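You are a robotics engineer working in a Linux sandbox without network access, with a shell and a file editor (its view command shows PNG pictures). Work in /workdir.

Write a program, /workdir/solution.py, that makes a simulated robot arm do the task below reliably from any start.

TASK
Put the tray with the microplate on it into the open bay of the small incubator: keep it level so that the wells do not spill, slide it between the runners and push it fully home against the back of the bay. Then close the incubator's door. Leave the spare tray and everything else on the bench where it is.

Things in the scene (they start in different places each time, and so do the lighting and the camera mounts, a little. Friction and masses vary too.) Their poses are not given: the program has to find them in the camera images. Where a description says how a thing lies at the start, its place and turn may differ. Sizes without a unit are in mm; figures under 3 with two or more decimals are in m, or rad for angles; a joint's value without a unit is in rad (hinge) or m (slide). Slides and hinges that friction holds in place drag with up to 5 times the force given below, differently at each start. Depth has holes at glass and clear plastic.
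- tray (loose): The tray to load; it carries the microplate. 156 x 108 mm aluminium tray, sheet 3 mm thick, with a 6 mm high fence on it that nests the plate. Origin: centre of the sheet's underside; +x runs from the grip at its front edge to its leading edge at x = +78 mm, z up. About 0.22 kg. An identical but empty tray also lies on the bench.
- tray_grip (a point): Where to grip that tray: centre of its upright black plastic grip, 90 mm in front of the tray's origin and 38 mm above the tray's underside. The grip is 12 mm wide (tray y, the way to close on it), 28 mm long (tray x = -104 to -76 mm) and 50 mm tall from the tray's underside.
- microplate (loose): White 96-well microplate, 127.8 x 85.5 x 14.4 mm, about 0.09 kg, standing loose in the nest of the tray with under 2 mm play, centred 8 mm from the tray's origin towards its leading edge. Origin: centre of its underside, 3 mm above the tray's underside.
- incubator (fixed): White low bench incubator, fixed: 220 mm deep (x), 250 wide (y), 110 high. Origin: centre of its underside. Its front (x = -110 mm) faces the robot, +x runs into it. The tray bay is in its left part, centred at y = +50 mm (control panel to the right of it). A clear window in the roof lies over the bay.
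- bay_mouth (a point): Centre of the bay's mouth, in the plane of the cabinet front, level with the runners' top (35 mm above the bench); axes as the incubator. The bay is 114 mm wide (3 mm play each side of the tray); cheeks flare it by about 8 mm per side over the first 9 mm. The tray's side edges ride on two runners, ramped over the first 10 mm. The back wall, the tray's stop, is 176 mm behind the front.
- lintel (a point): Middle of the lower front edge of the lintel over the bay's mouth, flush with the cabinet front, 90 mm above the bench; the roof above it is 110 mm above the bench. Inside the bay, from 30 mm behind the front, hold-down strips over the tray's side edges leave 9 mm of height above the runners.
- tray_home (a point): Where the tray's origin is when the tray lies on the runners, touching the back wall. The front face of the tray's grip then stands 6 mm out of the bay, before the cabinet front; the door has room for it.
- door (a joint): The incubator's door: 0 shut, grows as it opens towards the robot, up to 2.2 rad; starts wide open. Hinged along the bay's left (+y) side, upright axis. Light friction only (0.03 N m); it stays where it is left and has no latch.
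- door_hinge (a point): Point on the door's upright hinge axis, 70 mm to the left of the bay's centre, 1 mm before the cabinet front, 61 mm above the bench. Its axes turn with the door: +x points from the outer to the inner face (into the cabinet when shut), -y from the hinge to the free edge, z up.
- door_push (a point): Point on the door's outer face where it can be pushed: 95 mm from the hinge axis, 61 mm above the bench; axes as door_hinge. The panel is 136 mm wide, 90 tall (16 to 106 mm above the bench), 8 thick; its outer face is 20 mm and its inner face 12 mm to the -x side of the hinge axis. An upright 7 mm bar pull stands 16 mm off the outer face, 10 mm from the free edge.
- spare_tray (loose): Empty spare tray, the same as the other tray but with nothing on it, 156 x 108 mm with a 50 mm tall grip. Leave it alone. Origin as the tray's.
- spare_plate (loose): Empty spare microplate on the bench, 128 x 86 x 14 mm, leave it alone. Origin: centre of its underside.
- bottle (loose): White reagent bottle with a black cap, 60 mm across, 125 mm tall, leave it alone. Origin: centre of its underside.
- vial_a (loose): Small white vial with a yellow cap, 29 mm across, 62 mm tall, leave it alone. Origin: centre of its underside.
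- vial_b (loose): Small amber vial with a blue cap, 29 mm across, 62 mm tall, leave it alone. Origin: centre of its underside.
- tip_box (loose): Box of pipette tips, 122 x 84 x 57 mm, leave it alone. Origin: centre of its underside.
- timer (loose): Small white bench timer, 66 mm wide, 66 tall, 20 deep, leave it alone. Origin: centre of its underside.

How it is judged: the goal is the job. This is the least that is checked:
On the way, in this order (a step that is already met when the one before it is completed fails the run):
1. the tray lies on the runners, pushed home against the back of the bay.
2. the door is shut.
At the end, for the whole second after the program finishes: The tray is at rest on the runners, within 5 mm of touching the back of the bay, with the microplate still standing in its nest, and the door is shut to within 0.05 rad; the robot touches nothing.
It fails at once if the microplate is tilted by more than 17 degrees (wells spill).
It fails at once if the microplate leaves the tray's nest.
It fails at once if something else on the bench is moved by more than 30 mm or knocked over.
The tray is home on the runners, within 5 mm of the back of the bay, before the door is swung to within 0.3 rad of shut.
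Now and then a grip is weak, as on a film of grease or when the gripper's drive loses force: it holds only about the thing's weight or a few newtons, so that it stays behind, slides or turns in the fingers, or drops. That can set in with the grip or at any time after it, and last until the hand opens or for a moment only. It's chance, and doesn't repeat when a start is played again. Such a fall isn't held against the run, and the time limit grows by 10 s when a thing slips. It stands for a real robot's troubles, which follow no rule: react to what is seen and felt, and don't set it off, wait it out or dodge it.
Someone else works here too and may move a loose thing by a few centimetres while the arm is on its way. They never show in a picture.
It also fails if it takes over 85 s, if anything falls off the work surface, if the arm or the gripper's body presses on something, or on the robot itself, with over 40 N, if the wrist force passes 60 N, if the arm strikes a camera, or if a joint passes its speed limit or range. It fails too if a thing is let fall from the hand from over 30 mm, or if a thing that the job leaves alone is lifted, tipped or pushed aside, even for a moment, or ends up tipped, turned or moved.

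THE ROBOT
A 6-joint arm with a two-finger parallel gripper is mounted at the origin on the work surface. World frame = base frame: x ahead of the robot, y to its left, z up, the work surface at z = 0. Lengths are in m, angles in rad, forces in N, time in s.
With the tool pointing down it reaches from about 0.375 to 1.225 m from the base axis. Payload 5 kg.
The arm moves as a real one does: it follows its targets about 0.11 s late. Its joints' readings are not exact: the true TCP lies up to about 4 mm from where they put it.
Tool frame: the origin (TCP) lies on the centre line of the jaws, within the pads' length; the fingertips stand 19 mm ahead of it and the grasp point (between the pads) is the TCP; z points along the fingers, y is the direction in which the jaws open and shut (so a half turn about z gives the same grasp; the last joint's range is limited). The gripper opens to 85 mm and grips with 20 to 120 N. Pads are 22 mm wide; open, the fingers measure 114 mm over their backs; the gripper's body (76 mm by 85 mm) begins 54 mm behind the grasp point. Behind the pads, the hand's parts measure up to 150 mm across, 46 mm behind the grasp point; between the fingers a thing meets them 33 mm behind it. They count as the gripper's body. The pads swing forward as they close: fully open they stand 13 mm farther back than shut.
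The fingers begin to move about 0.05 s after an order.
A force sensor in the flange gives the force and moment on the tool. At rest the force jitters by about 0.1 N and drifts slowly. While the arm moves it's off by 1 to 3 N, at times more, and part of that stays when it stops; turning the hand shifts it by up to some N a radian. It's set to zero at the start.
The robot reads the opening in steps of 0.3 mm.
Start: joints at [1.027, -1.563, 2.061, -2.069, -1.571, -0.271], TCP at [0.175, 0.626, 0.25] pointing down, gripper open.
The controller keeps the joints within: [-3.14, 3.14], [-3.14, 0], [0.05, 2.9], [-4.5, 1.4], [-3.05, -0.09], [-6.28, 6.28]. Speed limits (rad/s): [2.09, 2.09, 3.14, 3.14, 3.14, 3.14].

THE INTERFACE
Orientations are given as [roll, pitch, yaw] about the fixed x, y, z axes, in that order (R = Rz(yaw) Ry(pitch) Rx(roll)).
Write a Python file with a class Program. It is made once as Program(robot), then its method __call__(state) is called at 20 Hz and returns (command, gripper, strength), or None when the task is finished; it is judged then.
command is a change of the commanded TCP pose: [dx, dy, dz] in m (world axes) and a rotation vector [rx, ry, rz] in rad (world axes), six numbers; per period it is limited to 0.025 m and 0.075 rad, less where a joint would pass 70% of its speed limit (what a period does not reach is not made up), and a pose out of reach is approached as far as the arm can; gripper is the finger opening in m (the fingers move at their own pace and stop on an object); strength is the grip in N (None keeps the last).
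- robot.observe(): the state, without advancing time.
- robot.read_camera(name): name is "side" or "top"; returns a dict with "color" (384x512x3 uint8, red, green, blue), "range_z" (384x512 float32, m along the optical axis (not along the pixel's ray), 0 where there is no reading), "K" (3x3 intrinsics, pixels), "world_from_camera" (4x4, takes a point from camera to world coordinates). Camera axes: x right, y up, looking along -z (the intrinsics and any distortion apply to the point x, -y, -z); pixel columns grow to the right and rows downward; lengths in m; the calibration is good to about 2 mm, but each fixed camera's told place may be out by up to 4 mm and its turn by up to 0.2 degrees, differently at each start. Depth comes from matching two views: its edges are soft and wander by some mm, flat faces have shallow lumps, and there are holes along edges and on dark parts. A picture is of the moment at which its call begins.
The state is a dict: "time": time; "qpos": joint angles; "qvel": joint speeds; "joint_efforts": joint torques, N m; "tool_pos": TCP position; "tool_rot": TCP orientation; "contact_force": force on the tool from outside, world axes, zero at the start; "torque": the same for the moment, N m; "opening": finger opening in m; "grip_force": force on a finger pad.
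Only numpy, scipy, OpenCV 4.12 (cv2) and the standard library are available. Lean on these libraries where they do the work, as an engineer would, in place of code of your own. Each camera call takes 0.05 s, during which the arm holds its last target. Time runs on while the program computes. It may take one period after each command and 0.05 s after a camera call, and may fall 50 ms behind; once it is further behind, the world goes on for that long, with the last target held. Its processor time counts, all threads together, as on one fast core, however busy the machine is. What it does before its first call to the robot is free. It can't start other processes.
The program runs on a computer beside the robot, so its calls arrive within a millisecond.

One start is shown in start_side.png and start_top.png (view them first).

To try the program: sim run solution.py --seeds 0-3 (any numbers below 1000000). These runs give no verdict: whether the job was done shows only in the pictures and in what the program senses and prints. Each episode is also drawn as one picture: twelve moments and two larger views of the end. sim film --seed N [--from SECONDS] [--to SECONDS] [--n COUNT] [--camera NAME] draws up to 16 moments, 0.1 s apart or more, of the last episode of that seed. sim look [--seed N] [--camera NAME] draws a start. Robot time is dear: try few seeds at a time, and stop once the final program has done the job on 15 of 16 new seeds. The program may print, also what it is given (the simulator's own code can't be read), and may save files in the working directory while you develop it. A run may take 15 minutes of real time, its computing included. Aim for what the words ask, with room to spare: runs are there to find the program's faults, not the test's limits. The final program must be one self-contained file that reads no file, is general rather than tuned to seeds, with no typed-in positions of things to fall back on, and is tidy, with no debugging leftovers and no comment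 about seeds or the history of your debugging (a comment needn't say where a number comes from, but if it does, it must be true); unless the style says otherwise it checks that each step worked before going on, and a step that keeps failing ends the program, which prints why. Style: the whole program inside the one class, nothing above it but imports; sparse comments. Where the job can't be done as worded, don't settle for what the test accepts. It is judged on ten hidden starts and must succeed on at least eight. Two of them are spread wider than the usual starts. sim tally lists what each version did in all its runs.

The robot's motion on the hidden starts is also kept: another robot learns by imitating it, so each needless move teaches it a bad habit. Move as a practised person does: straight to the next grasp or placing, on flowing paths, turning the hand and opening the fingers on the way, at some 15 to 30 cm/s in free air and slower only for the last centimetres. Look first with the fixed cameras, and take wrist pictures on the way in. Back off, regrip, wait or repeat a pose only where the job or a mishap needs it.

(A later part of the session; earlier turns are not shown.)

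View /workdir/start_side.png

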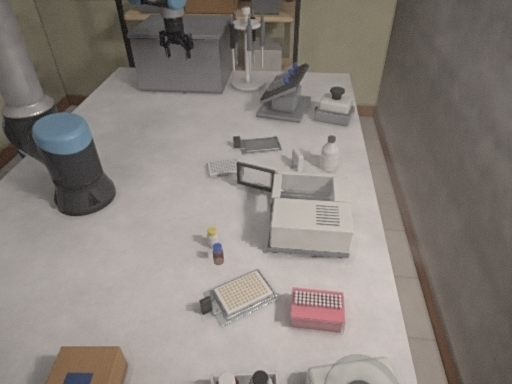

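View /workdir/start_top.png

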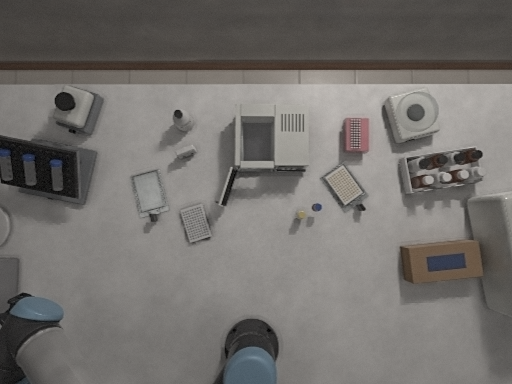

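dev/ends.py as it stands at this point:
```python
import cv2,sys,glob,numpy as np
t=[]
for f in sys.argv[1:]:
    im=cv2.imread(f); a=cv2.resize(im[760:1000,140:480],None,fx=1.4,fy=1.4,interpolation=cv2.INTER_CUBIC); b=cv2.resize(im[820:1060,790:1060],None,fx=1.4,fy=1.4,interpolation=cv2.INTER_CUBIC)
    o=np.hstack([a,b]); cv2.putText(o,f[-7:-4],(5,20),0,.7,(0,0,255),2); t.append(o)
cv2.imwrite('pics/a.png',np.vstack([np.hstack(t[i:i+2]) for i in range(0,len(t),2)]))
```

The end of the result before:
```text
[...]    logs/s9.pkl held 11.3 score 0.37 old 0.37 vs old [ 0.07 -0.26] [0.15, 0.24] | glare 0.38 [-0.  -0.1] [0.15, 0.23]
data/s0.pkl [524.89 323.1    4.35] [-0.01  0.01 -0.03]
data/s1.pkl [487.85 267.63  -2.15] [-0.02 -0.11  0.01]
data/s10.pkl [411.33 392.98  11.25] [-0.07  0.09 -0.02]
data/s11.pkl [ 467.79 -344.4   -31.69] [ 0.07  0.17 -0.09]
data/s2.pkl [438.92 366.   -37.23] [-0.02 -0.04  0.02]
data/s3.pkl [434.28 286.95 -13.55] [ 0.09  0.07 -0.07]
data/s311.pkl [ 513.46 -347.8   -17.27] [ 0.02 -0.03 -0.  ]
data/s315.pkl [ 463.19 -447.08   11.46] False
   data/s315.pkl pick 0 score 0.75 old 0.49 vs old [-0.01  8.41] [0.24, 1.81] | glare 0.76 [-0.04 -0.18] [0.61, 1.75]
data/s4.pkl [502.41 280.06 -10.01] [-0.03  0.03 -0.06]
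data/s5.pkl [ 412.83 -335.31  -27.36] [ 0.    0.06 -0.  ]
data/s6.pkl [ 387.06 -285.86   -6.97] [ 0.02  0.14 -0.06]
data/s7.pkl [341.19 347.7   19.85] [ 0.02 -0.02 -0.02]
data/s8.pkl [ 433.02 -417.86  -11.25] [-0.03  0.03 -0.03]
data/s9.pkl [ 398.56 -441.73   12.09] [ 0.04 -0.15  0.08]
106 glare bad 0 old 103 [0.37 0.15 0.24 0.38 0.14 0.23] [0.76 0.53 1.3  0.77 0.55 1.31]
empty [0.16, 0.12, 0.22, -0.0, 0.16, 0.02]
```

```bash
cd /workdir; grep -v "self.fits" dev/sol_try.py > solution.py; awk 'length>120' solution.py; sim run solution.py --seeds 311,315 | grep -v drawn; cat solution.py
```

```text
seed 311: ran (19.75 s)
  peaks (forces smoothed over 0.04 s; joint_speed as a share of its limit): {'wrist_N': 21.63, 'joint_speed': 0.41}
  printed:
    The tray is home and the door is shut.
seed 315: ran (20.3 s)
  peaks (forces smoothed over 0.04 s; joint_speed as a share of its limit): {'wrist_N': 28.26, 'joint_speed': 0.43}
  printed:
    The tray is home and the door is shut.
2 run
import cv2
import numpy as np
from scipy import ndimage
from scipy.interpolate import BSpline
from scipy.optimize import least_squares
from scipy.spatial.transform import Rotation


class Program:
    """Loads the tray into the incubator and shuts the door.

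    The bay (centre of its mouth) and the tray (centre of its grip) have poses (x, y, yaw).
    The hand has (x, y, z, yaw, lean), where lean tips the fingers forward.
    Steps are generators that yield once per control period.
    """

    DT = 0.05
    SPEED, CARRY_SPEED, TOUCH_SPEED, ACCEL = 0.28, 0.24, 0.012, 0.7
    TURN_ARM = 0.2  # path length that one radian counts as
    MIN_REACH = 0.375
    TRIES = 4

    # Tray, from its grip
    GRIP_Z, GRIP_HALF, TO_PLATE, TO_EDGE, PLATE_TOP = 0.038, 0.014, 0.098, 0.168, 0.0174
    TRAY_MOMENT = 0.25
    PITCH = 0.009  # of the wells
    # Incubator, in the bay's frame
    ROOF, RUNNERS, HOME = 0.110, 0.035, 0.008
    WINDOW_X, WINDOW_HALF = 0.100, (0.076, 0.057)
    HINGE, DOOR_FACE, DOOR_TOP = (-0.001, 0.070), 0.020, 0.106
    DOOR_GAP = 0.028  # how far behind the door the fingers come down
    # Hand
    OPEN, STRENGTH = 0.042, 100.0
    LEAN, NOSE = 0.3, 0.016  # at this lean the fingertips stand NOSE ahead of the TCP
    LEVER, SWAY = 0.2, 0.325  # wrist moment per N on the fingers, and per m/s^2 when carrying

    # Carrying heights of the tray, each with the height of the things it has to go around
    LEVELS = ((0.028, 0.028), (0.097, 0.072), (0.145, 0.135))
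    ENTRY_X, ENTRY_Z = -TO_EDGE - 0.025, RUNNERS + 0.0032
    RELEASE_X = -0.047  # as far as the upright hand goes with room to spare at the lintel

    PIXEL = 0.0015  # of rectified pictures
    CELL = 0.004  # of the obstacle map

    def __init__(self, robot):
        cv2.setNumThreads(1)
        self.robot = robot
        self.script = self.run()
        self.sent = self.goal = self.camera = self.scene = None
        self.fingers, self.strength = self.OPEN, self.STRENGTH
        self.speed = self.moment = 0.0
        self.doubts = 0
        self.recent = []
        self.bias = np.zeros(5)  # the arm's coordinates less the camera's
        x, y = self.grid(0.066, 0.045)
        self.well_area = (abs(x) < 6 * self.PITCH) & (abs(y) < 4 * self.PITCH)
        wells = self.well_area & (np.hypot(x % self.PITCH - self.PITCH / 2, y % self.PITCH - self.PITCH / 2) < 0.0033)
        plate = np.where((abs(x) < 0.0625) & (abs(y) < 0.0415), 1.0 - 0.5 * wells, 0.75)
        self.plate_model = self.detail(cv2.GaussianBlur(np.float32(plate), (0, 0), 1.2))

    def __call__(self, state):
        self.sense(state)
        try:
            next(self.script)
        except StopIteration:
            return None
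        except RuntimeError as why:
            print("Stopped:", why)
            return None
        step = self.goal - self.sent
        step /= max(1.0, np.linalg.norm(step[:3]) / 0.0245, np.linalg.norm(step[3:]) / 0.073)
        before, after = (Rotation.from_euler("xyz", [np.pi, -p[4], p[3]]) for p in (self.sent, self.sent + step))
        self.sent = self.sent + step
        return np.r_[step[:3], (after * before.inv()).as_rotvec()], self.fingers, self.strength

    # ---- Geometry

    @staticmethod
    def place(pose, x, y):
        """World x, y of points given in the frame of a pose."""
        c, s = np.cos(pose[2]), np.sin(pose[2])
        return np.stack([pose[0] + c * x - s * y, pose[1] + s * x + c * y], -1)

    @staticmethod
    def local(pose, points):
        c, s = np.cos(pose[2]), np.sin(pose[2])
        x, y = points[..., 0] - pose[0], points[..., 1] - pose[1]
        return c * x + s * y, c * y - s * x

    @staticmethod
    def flat(hand):
        return hand[[0, 1, 3]]

    @staticmethod
    def raised(hand, z):
        return np.r_[hand[:2], z, hand[3:]]

    @staticmethod
    def spline(controls, count=200):
        degree = min(3, len(controls) - 1)
        knots = np.r_[np.zeros(degree), np.linspace(0, 1, len(controls) - degree + 1), np.ones(degree)]
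        return BSpline(knots, np.array(controls, float), degree)(np.linspace(0, 1, count))

    def shifted(self, pose, x, y=0.0, yaw=0.0):
        return np.r_[self.place(pose, x, y), pose[2] + yaw]

    def grid(self, half_x, half_y):
        nx, ny = round(half_x / self.PIXEL), round(half_y / self.PIXEL)
        return np.meshgrid(np.arange(-nx, nx + 1) * self.PIXEL, np.arange(-ny, ny + 1) * self.PIXEL)

    def door_frame(self, angle):
        return (*self.place(self.bay, *self.HINGE), self.bay[2] - angle)

    def at_bay(self, x, y, z, lean=0.0):
        return np.r_[self.place(self.bay, x, y), z, self.bay[2], lean] + self.bias

    def bay_x(self, hand):
        return self.local(self.bay, hand - self.bias)[0]

    # ---- Feeling

    def sense(self, state):
        self.state, self.looked = state, False
        axes = Rotation.from_euler("xyz", state["tool_rot"]).as_matrix()
        self.hand = np.r_[state["tool_pos"], np.arctan2(axes[1, 0], axes[0, 0]), np.arcsin(axes[2, 0])]
        # Force and moment along the hand's heading: ahead, left, up
        self.load = Rotation.from_euler("z", -self.hand[3]).apply([state["contact_force"], state["torque"]]).ravel()
        self.recent = self.recent[-2:] + [(state["time"], self.hand, self.load)]
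        if self.sent is None:
            self.sent, self.goal = self.hand.copy(), self.hand.copy()

    def weight_moment(self):
        """The nose-down moment one period ago, without the share due to acceleration."""
        times, hands, loads = map(np.array, zip(*self.recent))
        speeds = np.diff(self.local(self.flat(hands[1]), hands)[0]) / np.diff(times)
        return loads[1, 4] - self.SWAY * 2 * (speeds[1] - speeds[0]) / (times[2] - times[0])

    def holding(self):
        return 0.007 < self.state["opening"] < 0.016

    def firm(self):
        return self.holding() and self.state["grip_force"] > 0.5 * self.STRENGTH

    def slipping(self):
        """A tray that turns in the fingers or leaves them stops loading the wrist."""
        change = self.weight_moment() - self.moment
        if change > -self.TRAY_MOMENT / 2:
            self.moment += 0.15 * min(change, 0.1)
            self.doubts = 0
        else:
            self.doubts += 1
        return self.doubts >= 2 or not self.firm()

    # ---- Seeing

    def look(self):
        view, self.looked = self.robot.read_camera("top"), True
        if self.camera is None:
            self.calibrate(view)
        self.depth = view["range_z"]
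        self.height = np.float32(np.where(self.depth > 0, self.eye[2] + self.rays[..., 2] * self.depth, np.nan))
        self.shade = np.log(np.float32(view["color"][..., 1:]) @ np.float32([0.4, 0.6]) + 10)

    def calibrate(self, view):
        """Corrects the camera's tilt and height so that the bench lies at z = 0."""
        self.K, depth = view["K"], view["range_z"]
        self.camera, self.eye = view["world_from_camera"][:3, :3], view["world_from_camera"][:3, 3].copy()
        v, u = np.indices(depth.shape)
        rays = np.dstack([(u - self.K[0, 2]) / self.K[0, 0], (self.K[1, 2] - v) / self.K[1, 1], -np.ones(u.shape)])
        offsets = (rays * depth[..., None])[::3, ::3].reshape(-1, 3) @ self.camera.T
        design, z = np.c_[offsets[:, :2], np.ones(len(offsets))], offsets[:, 2] + self.eye[2]
        plane = np.zeros(3)
        for band in (0.018, 0.010, 0.007, 0.007):
            bench = abs(z - design @ plane) < band
            plane = np.linalg.lstsq(design[bench], z[bench], rcond=None)[0]
        self.camera = Rotation.from_rotvec([-plane[1], plane[0], 0]).as_matrix() @ self.camera
        self.eye[2] -= plane[2]
        self.rays = np.float32(rays @ self.camera.T)

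    def at_height(self, rays, z):
        return self.eye[:2] + rays[..., :2] * ((z - self.eye[2]) / rays[..., 2])[..., None]

    def sample(self, image, xy, z, mode=cv2.INTER_NEAREST):
        """An image's values where the given world points appear in it."""
        p = (np.dstack([xy, np.broadcast_to(z, xy.shape[:2])]) - self.eye) @ self.camera
        u = self.K[0, 2] - self.K[0, 0] * p[..., 0] / p[..., 2]
        v = self.K[1, 2] + self.K[1, 1] * p[..., 1] / p[..., 2]
        return cv2.remap(image, np.float32(u), np.float32(v), mode, borderMode=cv2.BORDER_REPLICATE)

    @staticmethod
    def detail(image):
        return np.clip(image - cv2.GaussianBlur(image, (0, 0), 2.5), -0.12, 0.12)

    def align(self, model, picture, used, pose):
        """Refines the pose at which a picture was rectified so that it fits a model."""
        try:
            stop = (cv2.TERM_CRITERIA_COUNT | cv2.TERM_CRITERIA_EPS, 12, 1e-4)
            _, warp = cv2.findTransformECC(
                model, picture, np.eye(2, 3, dtype=np.float32), cv2.MOTION_EUCLIDEAN, stop, np.uint8(used), 1)
        except cv2.error:
            return pose
        middle = (np.array(model.shape[::-1]) - 1) / 2
        shift = (warp @ np.r_[middle, 1] - middle) * self.PIXEL
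        return self.shifted(pose, *shift, np.arctan2(warp[1, 0], warp[0, 0])) if np.hypot(*shift) < 0.004 else pose

    def find_bay(self):
        """The clear roof window leaves a sharp-edged hole in the depth picture."""
        holes = cv2.morphologyEx(np.uint8(self.depth == 0), cv2.MORPH_OPEN, np.ones((3, 3)))
        count, labels, stats, _ = cv2.connectedComponentsWithStats(holes, connectivity=4)
        for k in range(1, count):
            if not 800 < stats[k, cv2.CC_STAT_AREA] < 4000:
                continue
            hole = labels == k
            rim = self.height[cv2.dilate(np.uint8(hole), np.ones((7, 7))) > hole]
            if np.mean(abs(rim - self.ROOF) < 0.012) < 0.6:
                continue
            across = (self.rays[1:] + self.rays[:-1])[hole[1:] != hole[:-1]]
            along = (self.rays[:, 1:] + self.rays[:, :-1])[hole[:, 1:] != hole[:, :-1]]
            edge = self.at_height(np.r_[across, along], self.ROOF)
            centre = edge.mean(0)
            axis = np.linalg.eigh(np.cov(edge.T))[1][:, 1]
            axis *= np.sign(axis @ centre)
            fit = least_squares(lambda pose: (np.abs(self.local(pose, edge)).T - self.WINDOW_HALF).max(1),
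                                [*centre, np.arctan2(axis[1], axis[0])], loss="cauchy", f_scale=0.002)
            if np.median(abs(fit.fun)) < 0.002:
                return self.shifted(self.refine_window(fit.x), -self.WINDOW_X)
        return None

    def refine_window(self, window):
        """Aligns the window's ends and the roof's vent slots with the colour picture."""
        x, y = self.grid(0.096, 0.168)
        vent = (abs(x - 0.056) < 0.030) & (abs(y + 0.118) < 0.039)
        slots = np.clip((0.0026 - abs((y + 0.124) % 0.012 - 0.006)) / self.PIXEL + 0.5, 0, 1) * vent
        pane = np.clip((self.WINDOW_HALF[0] - abs(x)) / self.PIXEL + 0.5, 0, 1) * (abs(y) < self.WINDOW_HALF[1])
        model = self.detail(cv2.GaussianBlur(np.float32(-0.4 * slots - 0.2 * pane), (0, 0), 1.2))
        picture = self.detail(self.sample(self.shade, self.place(window, x, y), self.ROOF, cv2.INTER_CUBIC))
        used = (abs(x - 0.056) < 0.024) & (abs(y + 0.118) < 0.045)
        used |= (abs(abs(x) - self.WINDOW_HALF[0]) < 0.009) & (abs(y) < 0.045)
        return self.align(model, picture, used, window)

    def find_door(self):
        """The angle at which the door's top edge shows best in the depth picture."""
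        angles = np.arange(-0.06, 2.4, 0.01)
        top = self.place(self.door_frame(angles[:, None]), -0.014, -np.linspace(0.05, 0.13, 25))
        error = abs(self.sample(self.height, top, self.DOOR_TOP) - self.DOOR_TOP)
        fit = ndimage.gaussian_filter1d(np.nan_to_num(np.clip(1 - error / 0.05, 0, 1), nan=0.4).mean(1), 4)
        return angles[fit.argmax()] if fit.max() > 0.45 else None

    def match_plate(self, guess, z, reach, turn):
        """Best match of the well grid near a guessed plate pose: (score, pose)."""
        def picture(pose, x, y):
            points = self.place(pose, x, y)
            seen = cv2.dilate(np.uint8(self.sample(self.height, points, z) > z + 0.03), np.ones((7, 7))) == 0
            return self.detail(self.sample(self.shade, points, z, cv2.INTER_CUBIC)) * seen, seen

        x, y = self.grid(0.066 + reach, 0.045 + reach)
        best, plate = -1.0, guess
        for angle in np.arange(-round(turn / 0.04), round(turn / 0.04) + 1) * 0.04:
            pose = self.shifted(guess, 0, 0, angle)
            scores = cv2.matchTemplate(picture(pose, x, y)[0], self.plate_model, cv2.TM_CCORR_NORMED)
            _, score, _, spot = cv2.minMaxLoc(scores)
            if score > best:
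                best, plate = score, self.shifted(pose, *(np.array(spot) - (len(scores) - 1) / 2) * self.PIXEL)
        x, y = self.grid(0.066, 0.045)
        for _ in range(2):
            close_up, seen = picture(plate, x, y)
            plate = self.centre_on_wells(self.align(self.plate_model, close_up, self.well_area & seen, plate), z)
        wells, model = picture(plate, x, y)[0][self.well_area], self.plate_model[self.well_area]
        return wells @ model / (np.linalg.norm(wells) * np.linalg.norm(model) + 1e-9), plate

    def centre_on_wells(self, plate, z):
        """Glare on the tray can put a match whole wells off, so this finds where the rows and columns end."""
        x, y = np.meshgrid(np.arange(-16, 17) * self.PITCH / 2, np.arange(-12, 13) * self.PITCH / 2)
        points = self.place(plate, x, y)
        shade = self.sample(self.shade, points, z, cv2.INTER_CUBIC)
        shade[self.sample(self.height, points, z) > z + 0.03] = np.nan
        shift = []
        for lines in (shade, shade.T):
            # Each line of wells is told by the ripple along it.
            ripple = np.clip((lines[4:-5:2] + lines[6:-3:2]) / 2 - lines[5:-4:2], -0.25, 0.25)
            seen = np.isfinite(ripple)
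            ripple = np.nan_to_num(ripple)
            votes = ((ripple - 0.5 * ripple[:, 5:-5].sum() / max(seen[:, 5:-5].sum(), 1)) * seen).sum(0)[1::2]
            fit = np.convolve(votes, np.ones(len(votes) - 4), "valid") - 0.01 * abs(np.arange(-2, 3))
            shift.append((fit.argmax() - 2) * self.PITCH)
        return self.shifted(plate, *shift)

    def find_tray(self):
        """Of the microplates in sight, takes the one that stands on a sheet with a dark grip at its end."""
        level = cv2.blur(np.nan_to_num(self.height), (5, 5))
        texture = cv2.blur(np.minimum(abs(self.shade - cv2.blur(self.shade, (3, 3))), 0.06), (7, 7))
        low = np.uint8((level > 0.009) & (level < 0.05) & (texture > 0.015))
        low = cv2.morphologyEx(low, cv2.MORPH_OPEN, np.ones((11, 11)))
< truncated lines 303-514 >
...ols += [middle, over + (middle - over) * min(0.5, 0.18 / offset)]
        return self.spline([*controls, over, (over + above) / 2, above, grasp])

    def reach_for(self, grasp):
        """Brings the open fingers around the grip, following the tray if it has been moved."""
        self.fingers = self.OPEN
        for _ in range(2 * self.TRIES):
            path = self.approach_path(grasp)
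            due = [gap for gap in (0.20, 0.07) if np.linalg.norm((self.hand - grasp)[:3]) > gap]
            moved, free = None, self.load[2]
            for _ in self.glide(path, np.interp(path[:, 2] - grasp[2], [0.015, 0.10], [0.09, self.SPEED])):
                yield
                if self.load[2] - free > 12:
                    self.halt()
                    yield from self.move(self.raised(self.goal, self.goal[2] + 0.04))
                    moved = self.check_tray(grasp)
                    moved = grasp if moved is None else moved
                    break
                free += 0.1 * (self.load[2] - free)
                if due and np.linalg.norm((self.hand - grasp)[:3]) < due[0]:
                    due.pop(0)
                    moved = self.check_tray(grasp)
                    if moved is not None:
                        break
            if moved is None:
                yield from self.wait(0.1)
                moved = self.check_tray(grasp)
            if moved is None:
                return grasp
            if self.hand[2] < grasp[2] + 0.09:
                self.halt(0.5)
            print("Adjusting the grasp to where the tray lies now.")
            grasp = moved
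        raise RuntimeError("the fingers cannot be brought around the tray's grip")

    def check_tray(self, grasp):
        """Looks at the tray; gives a new grasp if it no longer lies as it did."""
        self.look()
        lift = grasp[2] - self.GRIP_Z + self.TO_PLATE * grasp[4]
        tray = self.track_tray(self.flat(grasp), lift, 0.06, 0.32)
        if tray is None:
            return None
        moved = self.grasp_pose(tray)
        if np.hypot(*(moved - grasp)[:2]) < 0.004 and abs(moved[3] - grasp[3]) < 0.05:
            return None
        self.update_scene(tray)
        return moved

    def carry(self, grasp):
        """Grips the tray and brings it before the bay; false if the grip misses or slips."""
        self.moment = self.load[4] + self.TRAY_MOMENT
        self.fingers, self.strength = 0.0, self.STRENGTH
        yield
        self.update_scene(self.flat(grasp))
        yield
        x, y = self.local(self.bay, self.place(self.flat(grasp), self.TO_EDGE, 0))
        in_mouth = x > 0 and abs(y) < 0.015
        if in_mouth:
            path = np.linspace(grasp, np.r_[grasp[:2], self.GRIP_Z + self.ENTRY_Z, grasp[3], 0], 20)
        else:
            path = yield from self.plan_carry(grasp)
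        yield from self.wait(0.4, lambda: self.state["opening"] < 0.012)
        if not self.holding():
            return False
        self.doubts = 0
        for _ in self.glide(path, 0.05 if in_mouth else self.CARRY_SPEED):
            if not in_mouth and self.hand[2] > grasp[2] + 0.004 and self.slipping():
                yield from self.rescue(path)
                return False
            yield
        return True

    def rescue(self, path):
        """Stops after a slip. If the fingers have caught the tray again, levels it and takes it to free bench."""
        self.halt(0.5)
        here = np.linalg.norm(path[:, :4] - self.hand[:4], axis=1).argmin()
        if np.linalg.norm(self.flat(self.hand - path[0]) * (1, 1, self.TO_EDGE)) < 0.012:
            return
        yield from self.wait(0.25)
        if not self.firm() or self.weight_moment() < self.moment - self.TRAY_MOMENT / 2:
            return
        self.look()
        lift = self.hand[2] - self.GRIP_Z
        slope = self.plate_slope(self.flat(self.hand), lift)
        sag = 0.01 if slope is None else np.clip(lift - slope[0], 0.0, 0.025)
        rest = path[min(here, len(path) - 2):] + (0, 0, 0.005, 0, sag / self.TO_PLATE)
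        yield from self.move(rest[0], speed=0.15)
        yield from self.glide(rest, 0.15)

    def set_down(self):
        """After a mishap, lets the tray down gently, opens the fingers and finds a new grasp."""
        if self.holding():
            path = np.linspace(self.goal, self.raised(self.goal, self.GRIP_Z + 0.002), 30)
            free = self.load[2]
            for _ in self.glide(path, np.interp(path[:, 2] - self.GRIP_Z, [0.022, 0.04], [0.025, 0.08])):
                if self.load[2] - free > 13:
                    self.halt()
                    break
                yield
            yield from self.wait(0.1)
        in_fingers = self.holding()
        self.fingers = self.OPEN
        yield from self.wait(0.3)
        self.look()
        slope = self.plate_slope(self.flat(self.hand), 0.02)
        tray = self.track_tray(self.flat(self.hand), 0.0 if slope is None else max(slope[0], 0.0), 0.06, 0.32)
        if tray is None and in_fingers:
            return self.goal
        if tray is None:
            aside = self.shifted((0, 0, 0.7 if self.hand[1] < 0.1 else -0.7), *self.hand[:2])
            yield from self.move(self.raised(self.goal, 0.15), self.raised(self.goal, 0.22),
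                                 np.r_[aside[:2], 0.24, self.goal[3], 0])
            yield from self.wait(0.15)
            self.look()
            tray = self.find_tray()
        if tray is None:
            raise RuntimeError("the tray was dropped and cannot be found")
        return self.grasp_pose(tray)

    # ---- Loading the bay

    def line_up(self):
        """Measures where the held tray is, seen against the bay; false if it has shifted in the fingers."""
        self.look()
        held, lift = self.flat(self.hand), self.hand[2] - self.GRIP_Z
        slope = self.plate_slope(held, lift)
        if slope is not None and abs(slope[0] - lift) > 0.004:
            return False
        tray = self.track_tray(held, lift, 0.024, 0.08)
        if tray is not None:
            # The plate has play in its nest, so its yaw is only partly trusted.
            turn = 0.6 * (held[2] - tray[2])
            tray = self.shifted(self.shifted(tray, self.TO_PLATE, 0, held[2] - tray[2] - turn), -self.TO_PLATE)
            self.bias[[0, 1, 3]] = held - tray
        return True

    def insert(self):
        """Slides the held tray in as far as the hand can go; false if it slips first."""
        z = self.GRIP_Z + self.ENTRY_Z
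        trim = np.zeros(2)  # sideways and up, as learned from the bay's guides
        for _ in range(self.TRIES):
            if not self.line_up():
                return False
            stations = [*(self.bay_x(self.goal) + np.array([0.006, 0.012, 0.018])), self.RELEASE_X]
            path = self.spline([self.goal, *(self.at_bay(x, trim[0], z + trim[1]) for x in stations)])
            free, give = self.load, np.zeros(2)
            for _ in self.glide(path, np.interp(self.bay_x(path) + self.TO_EDGE, [0.04, 0.06], [0.05, 0.12])):
                depth = self.bay_x(self.hand) + self.TO_EDGE
                change = self.load - free
                push = np.array([change[3] / self.LEVER, change[2]])
                slipped = self.slipping() if depth < 0 else not self.holding()
                if slipped or change[4] > 8 * self.LEVER or np.linalg.norm(change[:3]) > 14:
                    break
                if depth < -0.006:
                    free = free + 0.4 * change
                else:
                    give += np.clip(1e-4 * (push - np.clip(push, (-1.5, -3.0), (1.5, 4.5))), -4e-4, 4e-4)
                self.goal[:3] += np.r_[self.place((0, 0, self.bay[2]), 0, give[0]), give[1]]
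                yield
            else:
                return True
            self.halt()
            if depth > (0.105 if self.holding() else 0.075):
                return True
            if not self.holding():
                return False
            if not self.firm():
                # The nose will drop as it leaves the runners, so the grip end goes down first.
                down = self.raised(self.goal, z - 0.018)
                yield from self.move(down, down, self.at_bay(self.ENTRY_X, 0, down[2]), speed=0.08)
                return False
            # Near the mouth it is a cheek or the runners that stop the tray, farther in the hold-down strips.
            trim += give + (np.clip(0.001 * push[0], -0.002, 0.002), 0.0015 if depth < 0.02 else -0.002)
            yield from self.move(self.at_bay(self.ENTRY_X, trim[0], z + trim[1]), speed=0.08)
            yield from self.wait(0.1)
            if slipped:
                return False
            print("The tray caught in the bay's mouth; lining it up again.")
        raise RuntimeError("the tray jams in the bay's mouth")

    def push_home(self):
        """Lets go, and pushes the grip the rest of the way with closed, leaning fingertips."""
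        def pusher(x):
            return self.at_bay(x - self.GRIP_HALF - self.NOSE, 0, self.GRIP_Z + self.RUNNERS - 0.001, self.LEAN)

        yield from self.wait(0.1)
        x = self.bay_x(self.goal) - (0.015 if self.holding() else 0.045)
        for _ in range(self.TRIES):
            self.fingers = 0.03
            yield from self.wait(0.4, lambda: self.state["opening"] > 0.015)
            yield from self.move(pusher(x))
            self.fingers, self.strength = 0.0, 40.0
            yield from self.wait(0.4, lambda: self.state["opening"] < 0.007)
            if not self.holding():
                break
            x -= 0.02
        else:
            raise RuntimeError("the fingers do not come clear of the grip")

        touch = np.inf
        if not (yield from self.press(np.linspace(self.goal, pusher(self.HOME - 0.018), 40), 0.08, 8.0, 0.05)):
            touch = 0.005 if self.calibrate_pusher() else 0.018
        for attempt in range(self.TRIES):
            path = np.linspace(self.goal, pusher(self.HOME + 0.018), 120)
            left = self.bay_x(pusher(self.HOME)) - self.bay_x(path)
            stopped = yield from self.press(path, np.where(left > touch, 0.06, self.TOUCH_SPEED), 5.0 + 4 * attempt)
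            stop_x = self.bay_x(self.hand) + self.NOSE + self.GRIP_HALF
            yield from self.move(pusher(stop_x - 0.004), end_speed=0.06)
            self.look()
            tray = self.track_tray(self.shifted(self.bay, self.HOME), self.RUNNERS)
            short = self.HOME - (stop_x if tray is None else self.local(self.bay, tray)[0])
            if stopped and short < 0.0045 + 0.0005 * attempt:
                self.bias[:2] += self.place((0, 0, self.bay[2]), stop_x - self.HOME, 0)
                return
            touch = np.inf
        raise RuntimeError("the tray does not go fully home")

    def calibrate_pusher(self):
        """With the fingertips on the grip, the plate shows just where they are."""
        self.look()
        x = self.bay_x(self.hand) + self.NOSE + self.GRIP_HALF
        tray = self.track_tray(self.shifted(self.bay, x), self.RUNNERS, 0.015)
        if tray is not None:
            self.bias[:2] += self.place((0, 0, self.bay[2]), x - self.local(self.bay, tray)[0], 0)
        return tray is not None

    # ---- Shutting the door

    def at_door(self, angle, radius, z=DOOR_TOP - 0.004):
        """Hand pose with the fingertips on the outer face of the door at this angle."""
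        spot = self.place(self.door_frame(angle), -self.DOOR_FACE - self.NOSE, -radius)
        return np.r_[spot, z, self.bay[2], self.LEAN] + self.bias

    def door_radius(self, angle):
        """The farthest place from the hinge at which there is room for the fingers behind the door."""
        tall = self.points_above(0.085)
        beyond = (self.local(self.door_frame(angle), tall)[0] < -0.05) & (self.local(self.bay, tall)[1] > 0.09)
        radii = (0.09, 0.075, 0.06)
        spots = np.array([self.at_door(angle + self.DOOR_GAP / radius, radius)[:2] for radius in radii])
        return radii[np.argmax(np.minimum(self.distance_to(tall[beyond])(spots), 0.06))]

    def shut_door(self, angle):
        """Reaches over the door and sweeps it shut with the closed fingertips."""
        over = self.DOOR_TOP + 0.05
        for attempt in range(self.TRIES):
            radius = self.door_radius(angle)
            behind = angle + self.DOOR_GAP / radius
            x, y = self.local(self.bay, self.goal - self.bias)
            back = self.at_bay(min(x, -0.045), y, self.goal[2], self.LEAN)
            controls = [self.goal, back, self.raised(back, over)]
            controls += [self.at_door(behind, radius, z) for z in (over, over - 0.03)]
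            controls += [self.at_door(a, radius) for a in np.linspace(behind, -0.1, round(behind / 0.2) + 3)]
            path = self.spline(controls, 600)
            shut_x = self.bay_x(self.at_door(0.0, radius))
            closing = np.minimum.accumulate((self.bay_x(path) > shut_x - 0.005)[::-1])[::-1]
            meeting = np.linalg.norm((path - self.at_door(angle, radius))[:, :3], axis=1) < 0.014
            sweeping = path[:, 2] < self.DOOR_TOP
            limit = np.select([closing, meeting, sweeping], [self.TOUCH_SPEED, 0.08, 0.17], self.SPEED)
            stopped = yield from self.press(path, limit, 6.0 + 3 * attempt)

            x, y = self.local(self.door_frame(0.0), self.hand - self.bias)
            reached = np.arctan2(-x, -y) % (2 * np.pi) - np.arctan2(self.DOOR_FACE + self.NOSE, radius)
            yield from self.move(self.at_door(reached + 0.25, radius, self.goal[2]),
                                 self.at_door(reached + 0.4, radius, over))
            self.look()
            seen = self.find_door()
            if stopped and reached < 0.03 and (seen is None or seen < 0.08):
                return
            print("The door is not shut yet; pushing again.")
            angle = max(reached if seen is None else seen, 0.0)
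        raise RuntimeError("the door does not shut")

    # ---- The job

    def run(self):
        for _ in range(self.TRIES):
            self.look()
            self.bay, tray = self.find_bay(), self.find_tray()
            door = None if self.bay is None else self.find_door()
            if tray is not None and door is not None:
                break
            yield
        else:
            raise RuntimeError("the incubator, its door or the loaded tray is not in sight")
        self.update_scene(tray)
        grasp = self.grasp_pose(tray)
        for _ in range(self.TRIES):
            grasp = yield from self.reach_for(grasp)
            if (yield from self.carry(grasp)) and (yield from self.insert()):
                break
            print("The tray is not held properly; taking it again.")
            grasp = yield from self.set_down()
        else:
            raise RuntimeError("the tray keeps slipping from the fingers")
        yield from self.push_home()
        yield from self.shut_door(door)
        print("The tray is home and the door is shut.")
```

```bash
cd /workdir; sim run solution.py --seeds 400-407 | grep -v "drawn\|printed"; python3 dev/ends.py pics/film_*_40[0-7].png; sim tally | tail -1
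```

View /workdir/pics/a.png

```text
seed 400: ran (18.65 s)
  peaks (forces smoothed over 0.04 s; joint_speed as a share of its limit): {'wrist_N': 24.37, 'joint_speed': 0.37}
    The tray is home and the door is shut.
seed 401: ran (17.6 s)
  peaks (forces smoothed over 0.04 s; joint_speed as a share of its limit): {'wrist_N': 19.59, 'joint_speed': 0.37}
    The tray is home and the door is shut.
seed 402: ran (17.06 s, 0.06 s of it while the program computed)
  peaks (forces smoothed over 0.04 s; joint_speed as a share of its limit): {'wrist_N': 20.6, 'joint_speed': 0.4}
    The tray is home and the door is shut.
seed 403: ran (20.85 s)
  peaks (forces smoothed over 0.04 s; joint_speed as a share of its limit): {'wrist_N': 26.51, 'joint_speed': 0.33}
    The tray is not held properly; taking it again.
    The tray is home and the door is shut.
seed 404: ran (18.5 s, 0.05 s of it while the program computed)
  peaks (forces smoothed over 0.04 s; joint_speed as a share of its limit): {'wrist_N': 27.19, 'joint_speed': 0.35}
    The tray is home and the door is shut.
seed 405: ran (18.5 s)
  peaks (forces smoothed over 0.04 s; joint_speed as a share of its limit): {'wrist_N': 19.28, 'joint_speed': 0.32}
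    The tray is home and the door is shut.
seed 406: ran (18.45 s)
  peaks (forces smoothed over 0.04 s; joint_speed as a share of its limit): {'wrist_N': 16.72, 'joint_speed': 0.34}
    The tray is home and the door is shut.
seed 407: ran (19.5 s)
  peaks (forces smoothed over 0.04 s; joint_speed as a share of its limit): {'wrist_N': 25.96, 'joint_speed': 0.44}
    The tray is home and the door is shut.
8 run
version 15, solution.py as it stands: 10 runs, on seeds 311,315,400-407; peak wrist force 28 N, highest fall 2 mm, largest shift of a thing to be left alone 0 mm
```

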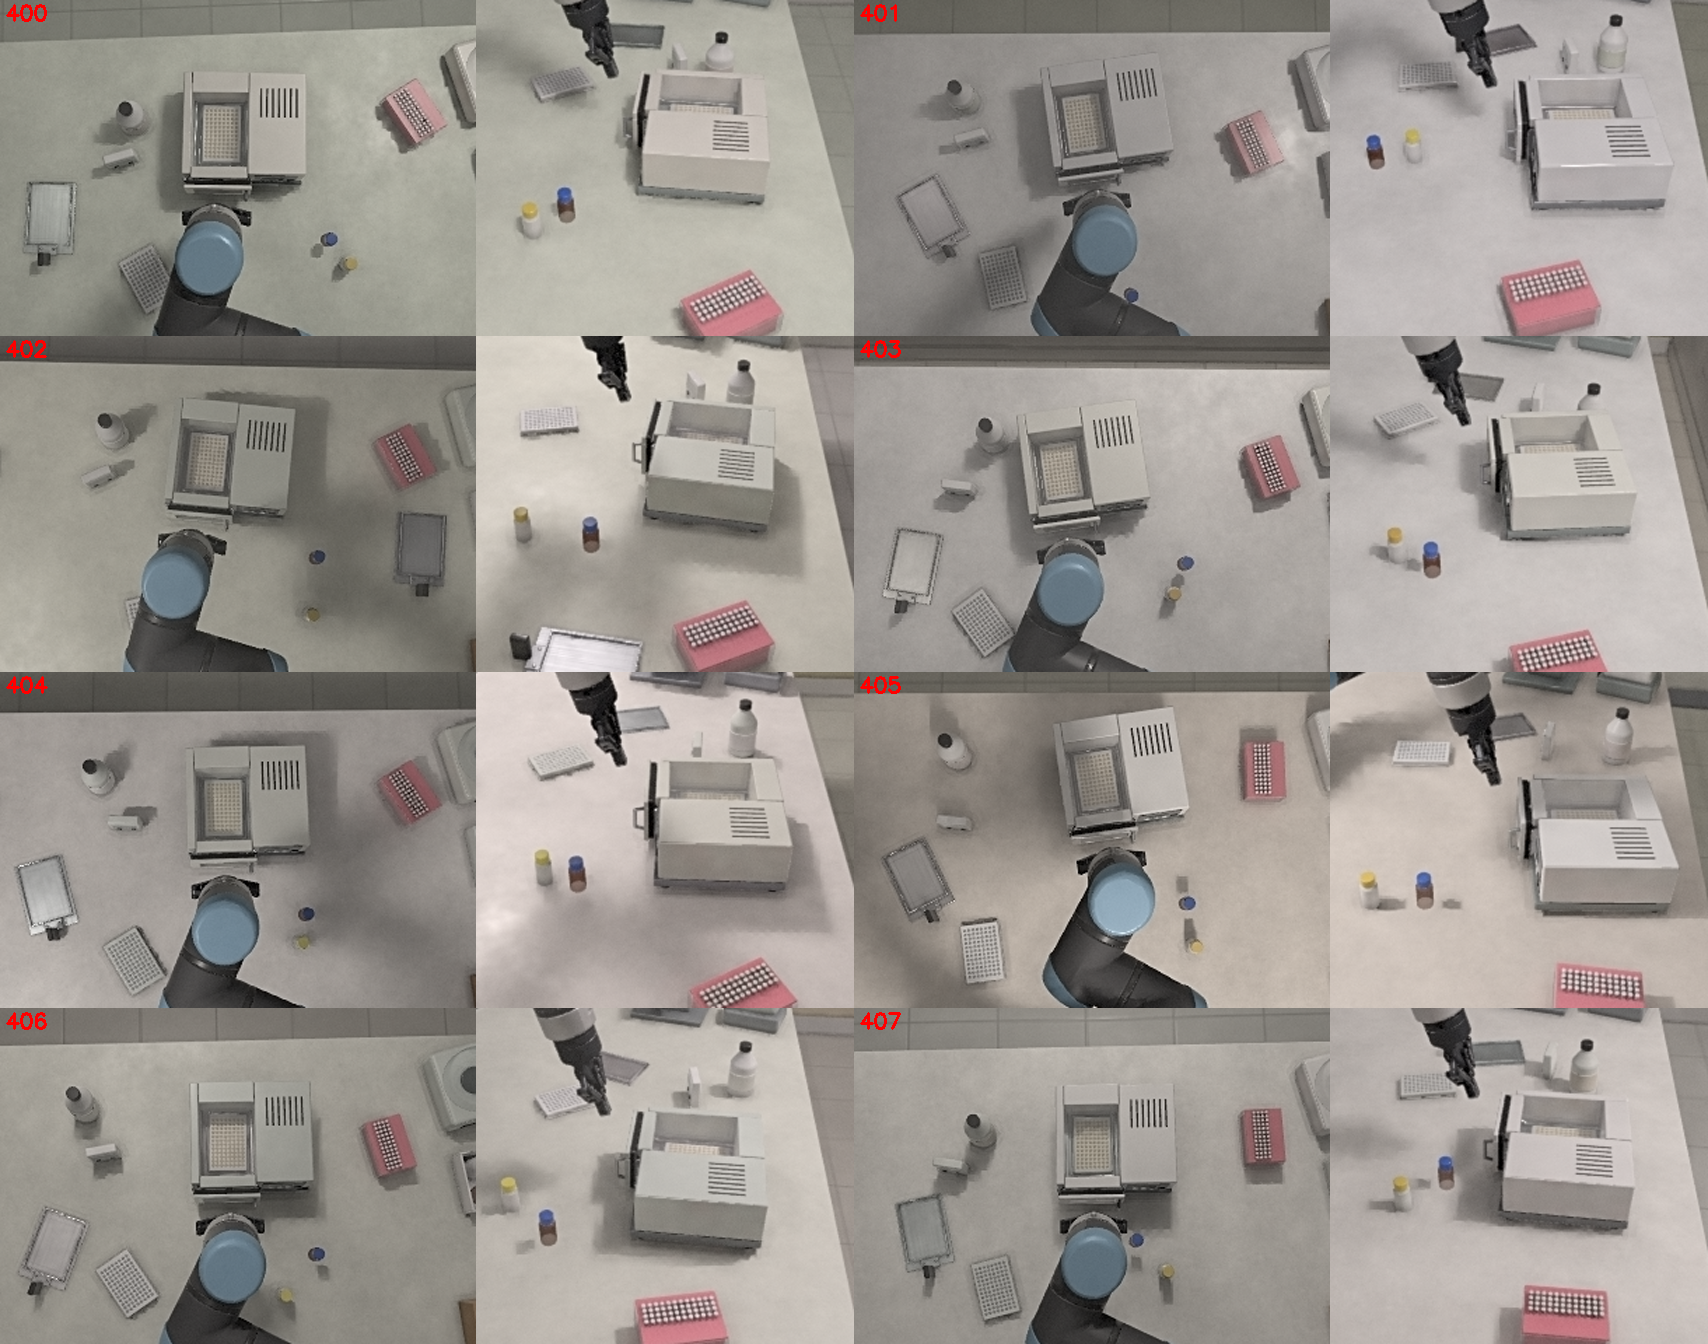

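```bash
cd /workdir; sim run solution.py --seeds 408-415 | grep -v "drawn\|printed"; python3 dev/ends.py pics/film_*_40[89].png pics/film_*_41[0-5].png; sim tally | tail -1
```

View /workdir/pics/a.png

```text
seed 408: ran (16.1 s)
  peaks (forces smoothed over 0.04 s; joint_speed as a share of its limit): {'wrist_N': 25.51, 'joint_speed': 0.39}
    The tray is home and the door is shut.
seed 409: ran (16.96 s, 0.11 s of it while the program computed)
  peaks (forces smoothed over 0.04 s; joint_speed as a share of its limit): {'wrist_N': 24.03, 'joint_speed': 0.33}
    The tray is home and the door is shut.
seed 410: ran (18.55 s)
  peaks (forces smoothed over 0.04 s; joint_speed as a share of its limit): {'wrist_N': 15.86, 'joint_speed': 0.38}
    The tray is home and the door is shut.
seed 411: ran (17.4 s)
  peaks (forces smoothed over 0.04 s; joint_speed as a share of its limit): {'wrist_N': 22.7, 'joint_speed': 0.42}
    The tray is home and the door is shut.
seed 412: ran (16.6 s, 0.1 s of it while the program computed)
  peaks (forces smoothed over 0.04 s; joint_speed as a share of its limit): {'wrist_N': 20.0, 'joint_speed': 0.39}
    The tray is home and the door is shut.
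seed 413: ran (16.13 s, 0.08 s of it while the program computed)
  peaks (forces smoothed over 0.04 s; joint_speed as a share of its limit): {'wrist_N': 22.81, 'joint_speed': 0.39}
    The tray is home and the door is shut.
seed 414: ran (18.7 s)
  peaks (forces smoothed over 0.04 s; joint_speed as a share of its limit): {'wrist_N': 27.26, 'joint_speed': 0.36}
    The tray is home and the door is shut.
seed 415: ran (16.65 s)
  peaks (forces smoothed over 0.04 s; joint_speed as a share of its limit): {'wrist_N': 20.47, 'joint_speed': 0.37}
    The tray is home and the door is shut.
8 run
version 15, solution.py as it stands: 18 runs, on seeds 311,315,400-415; peak wrist force 28 N, highest fall 3 mm, largest shift of a thing to be left alone 0 mm
```

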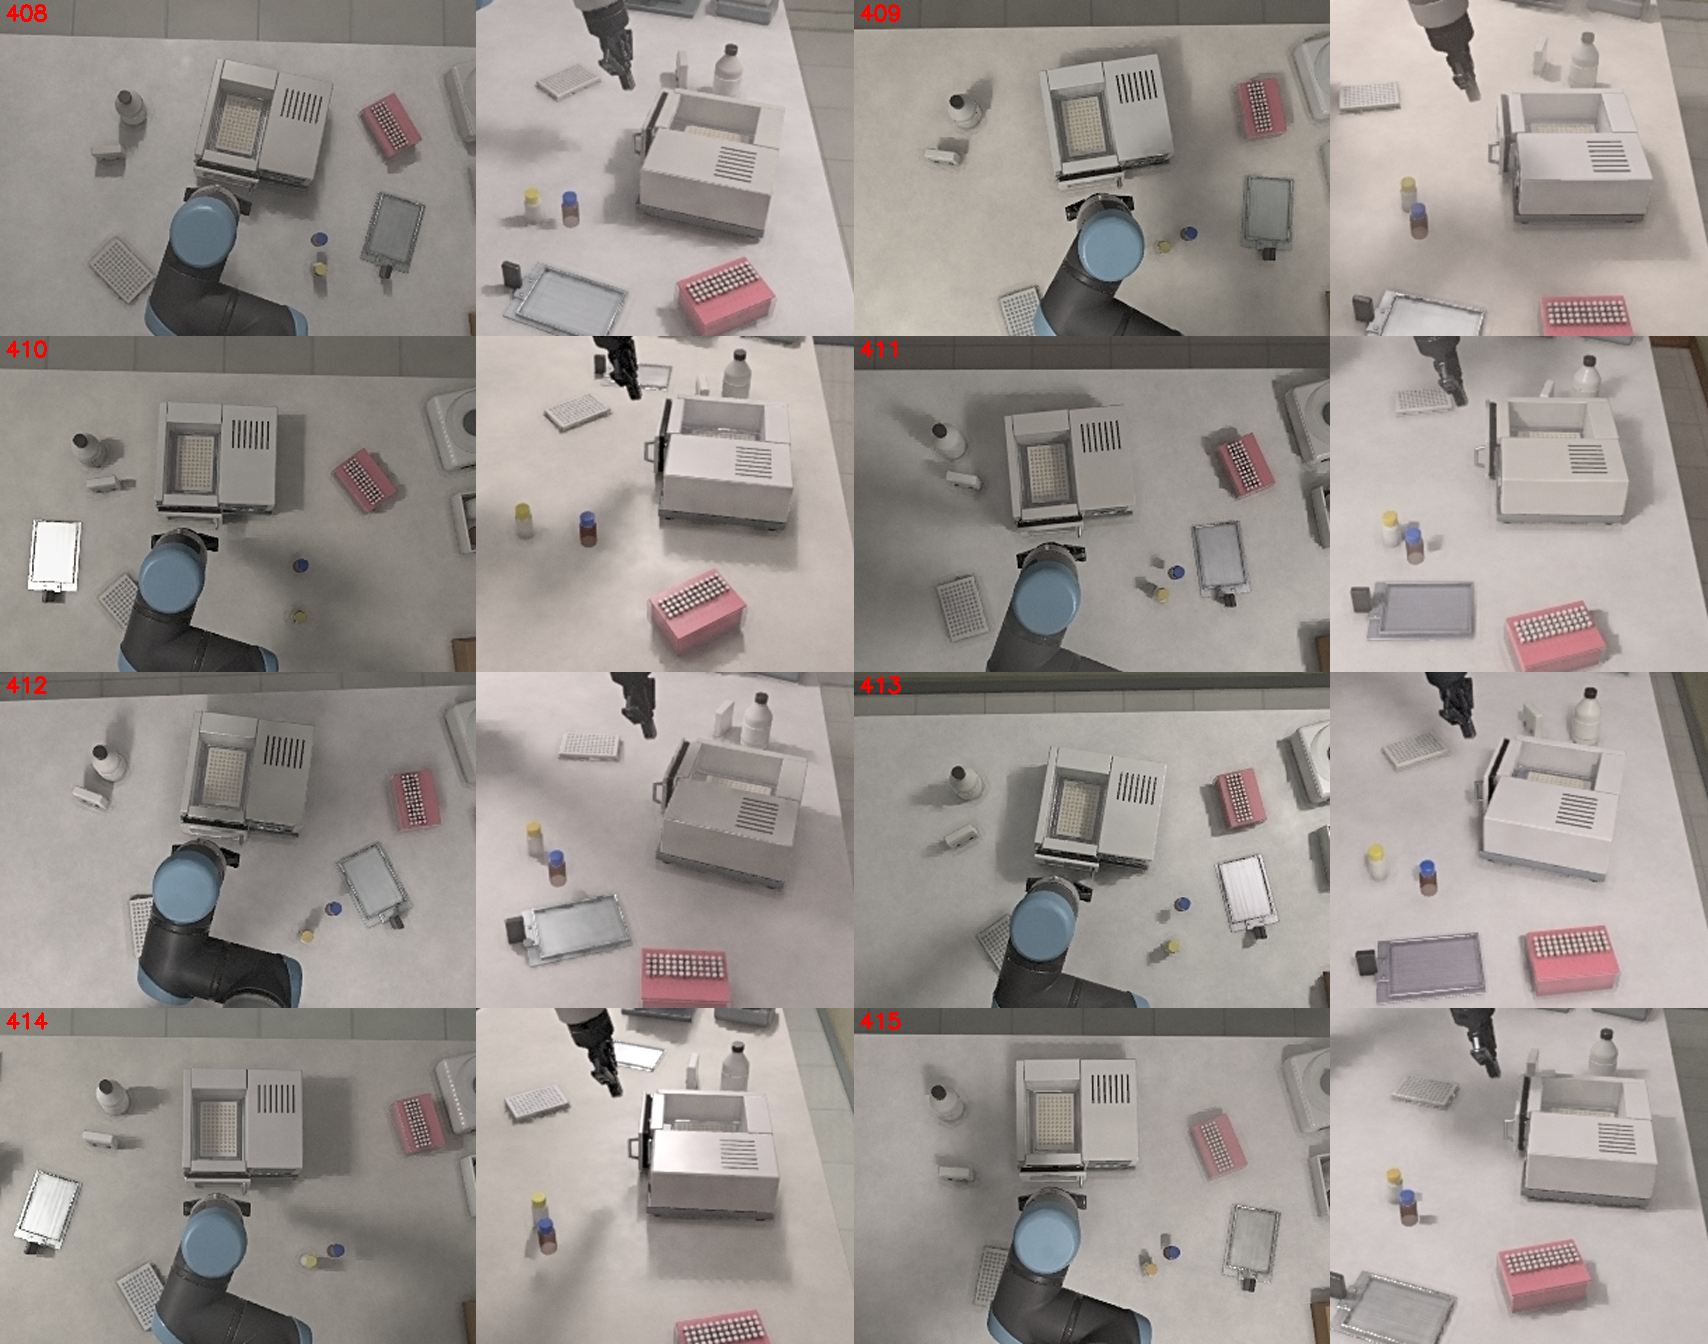

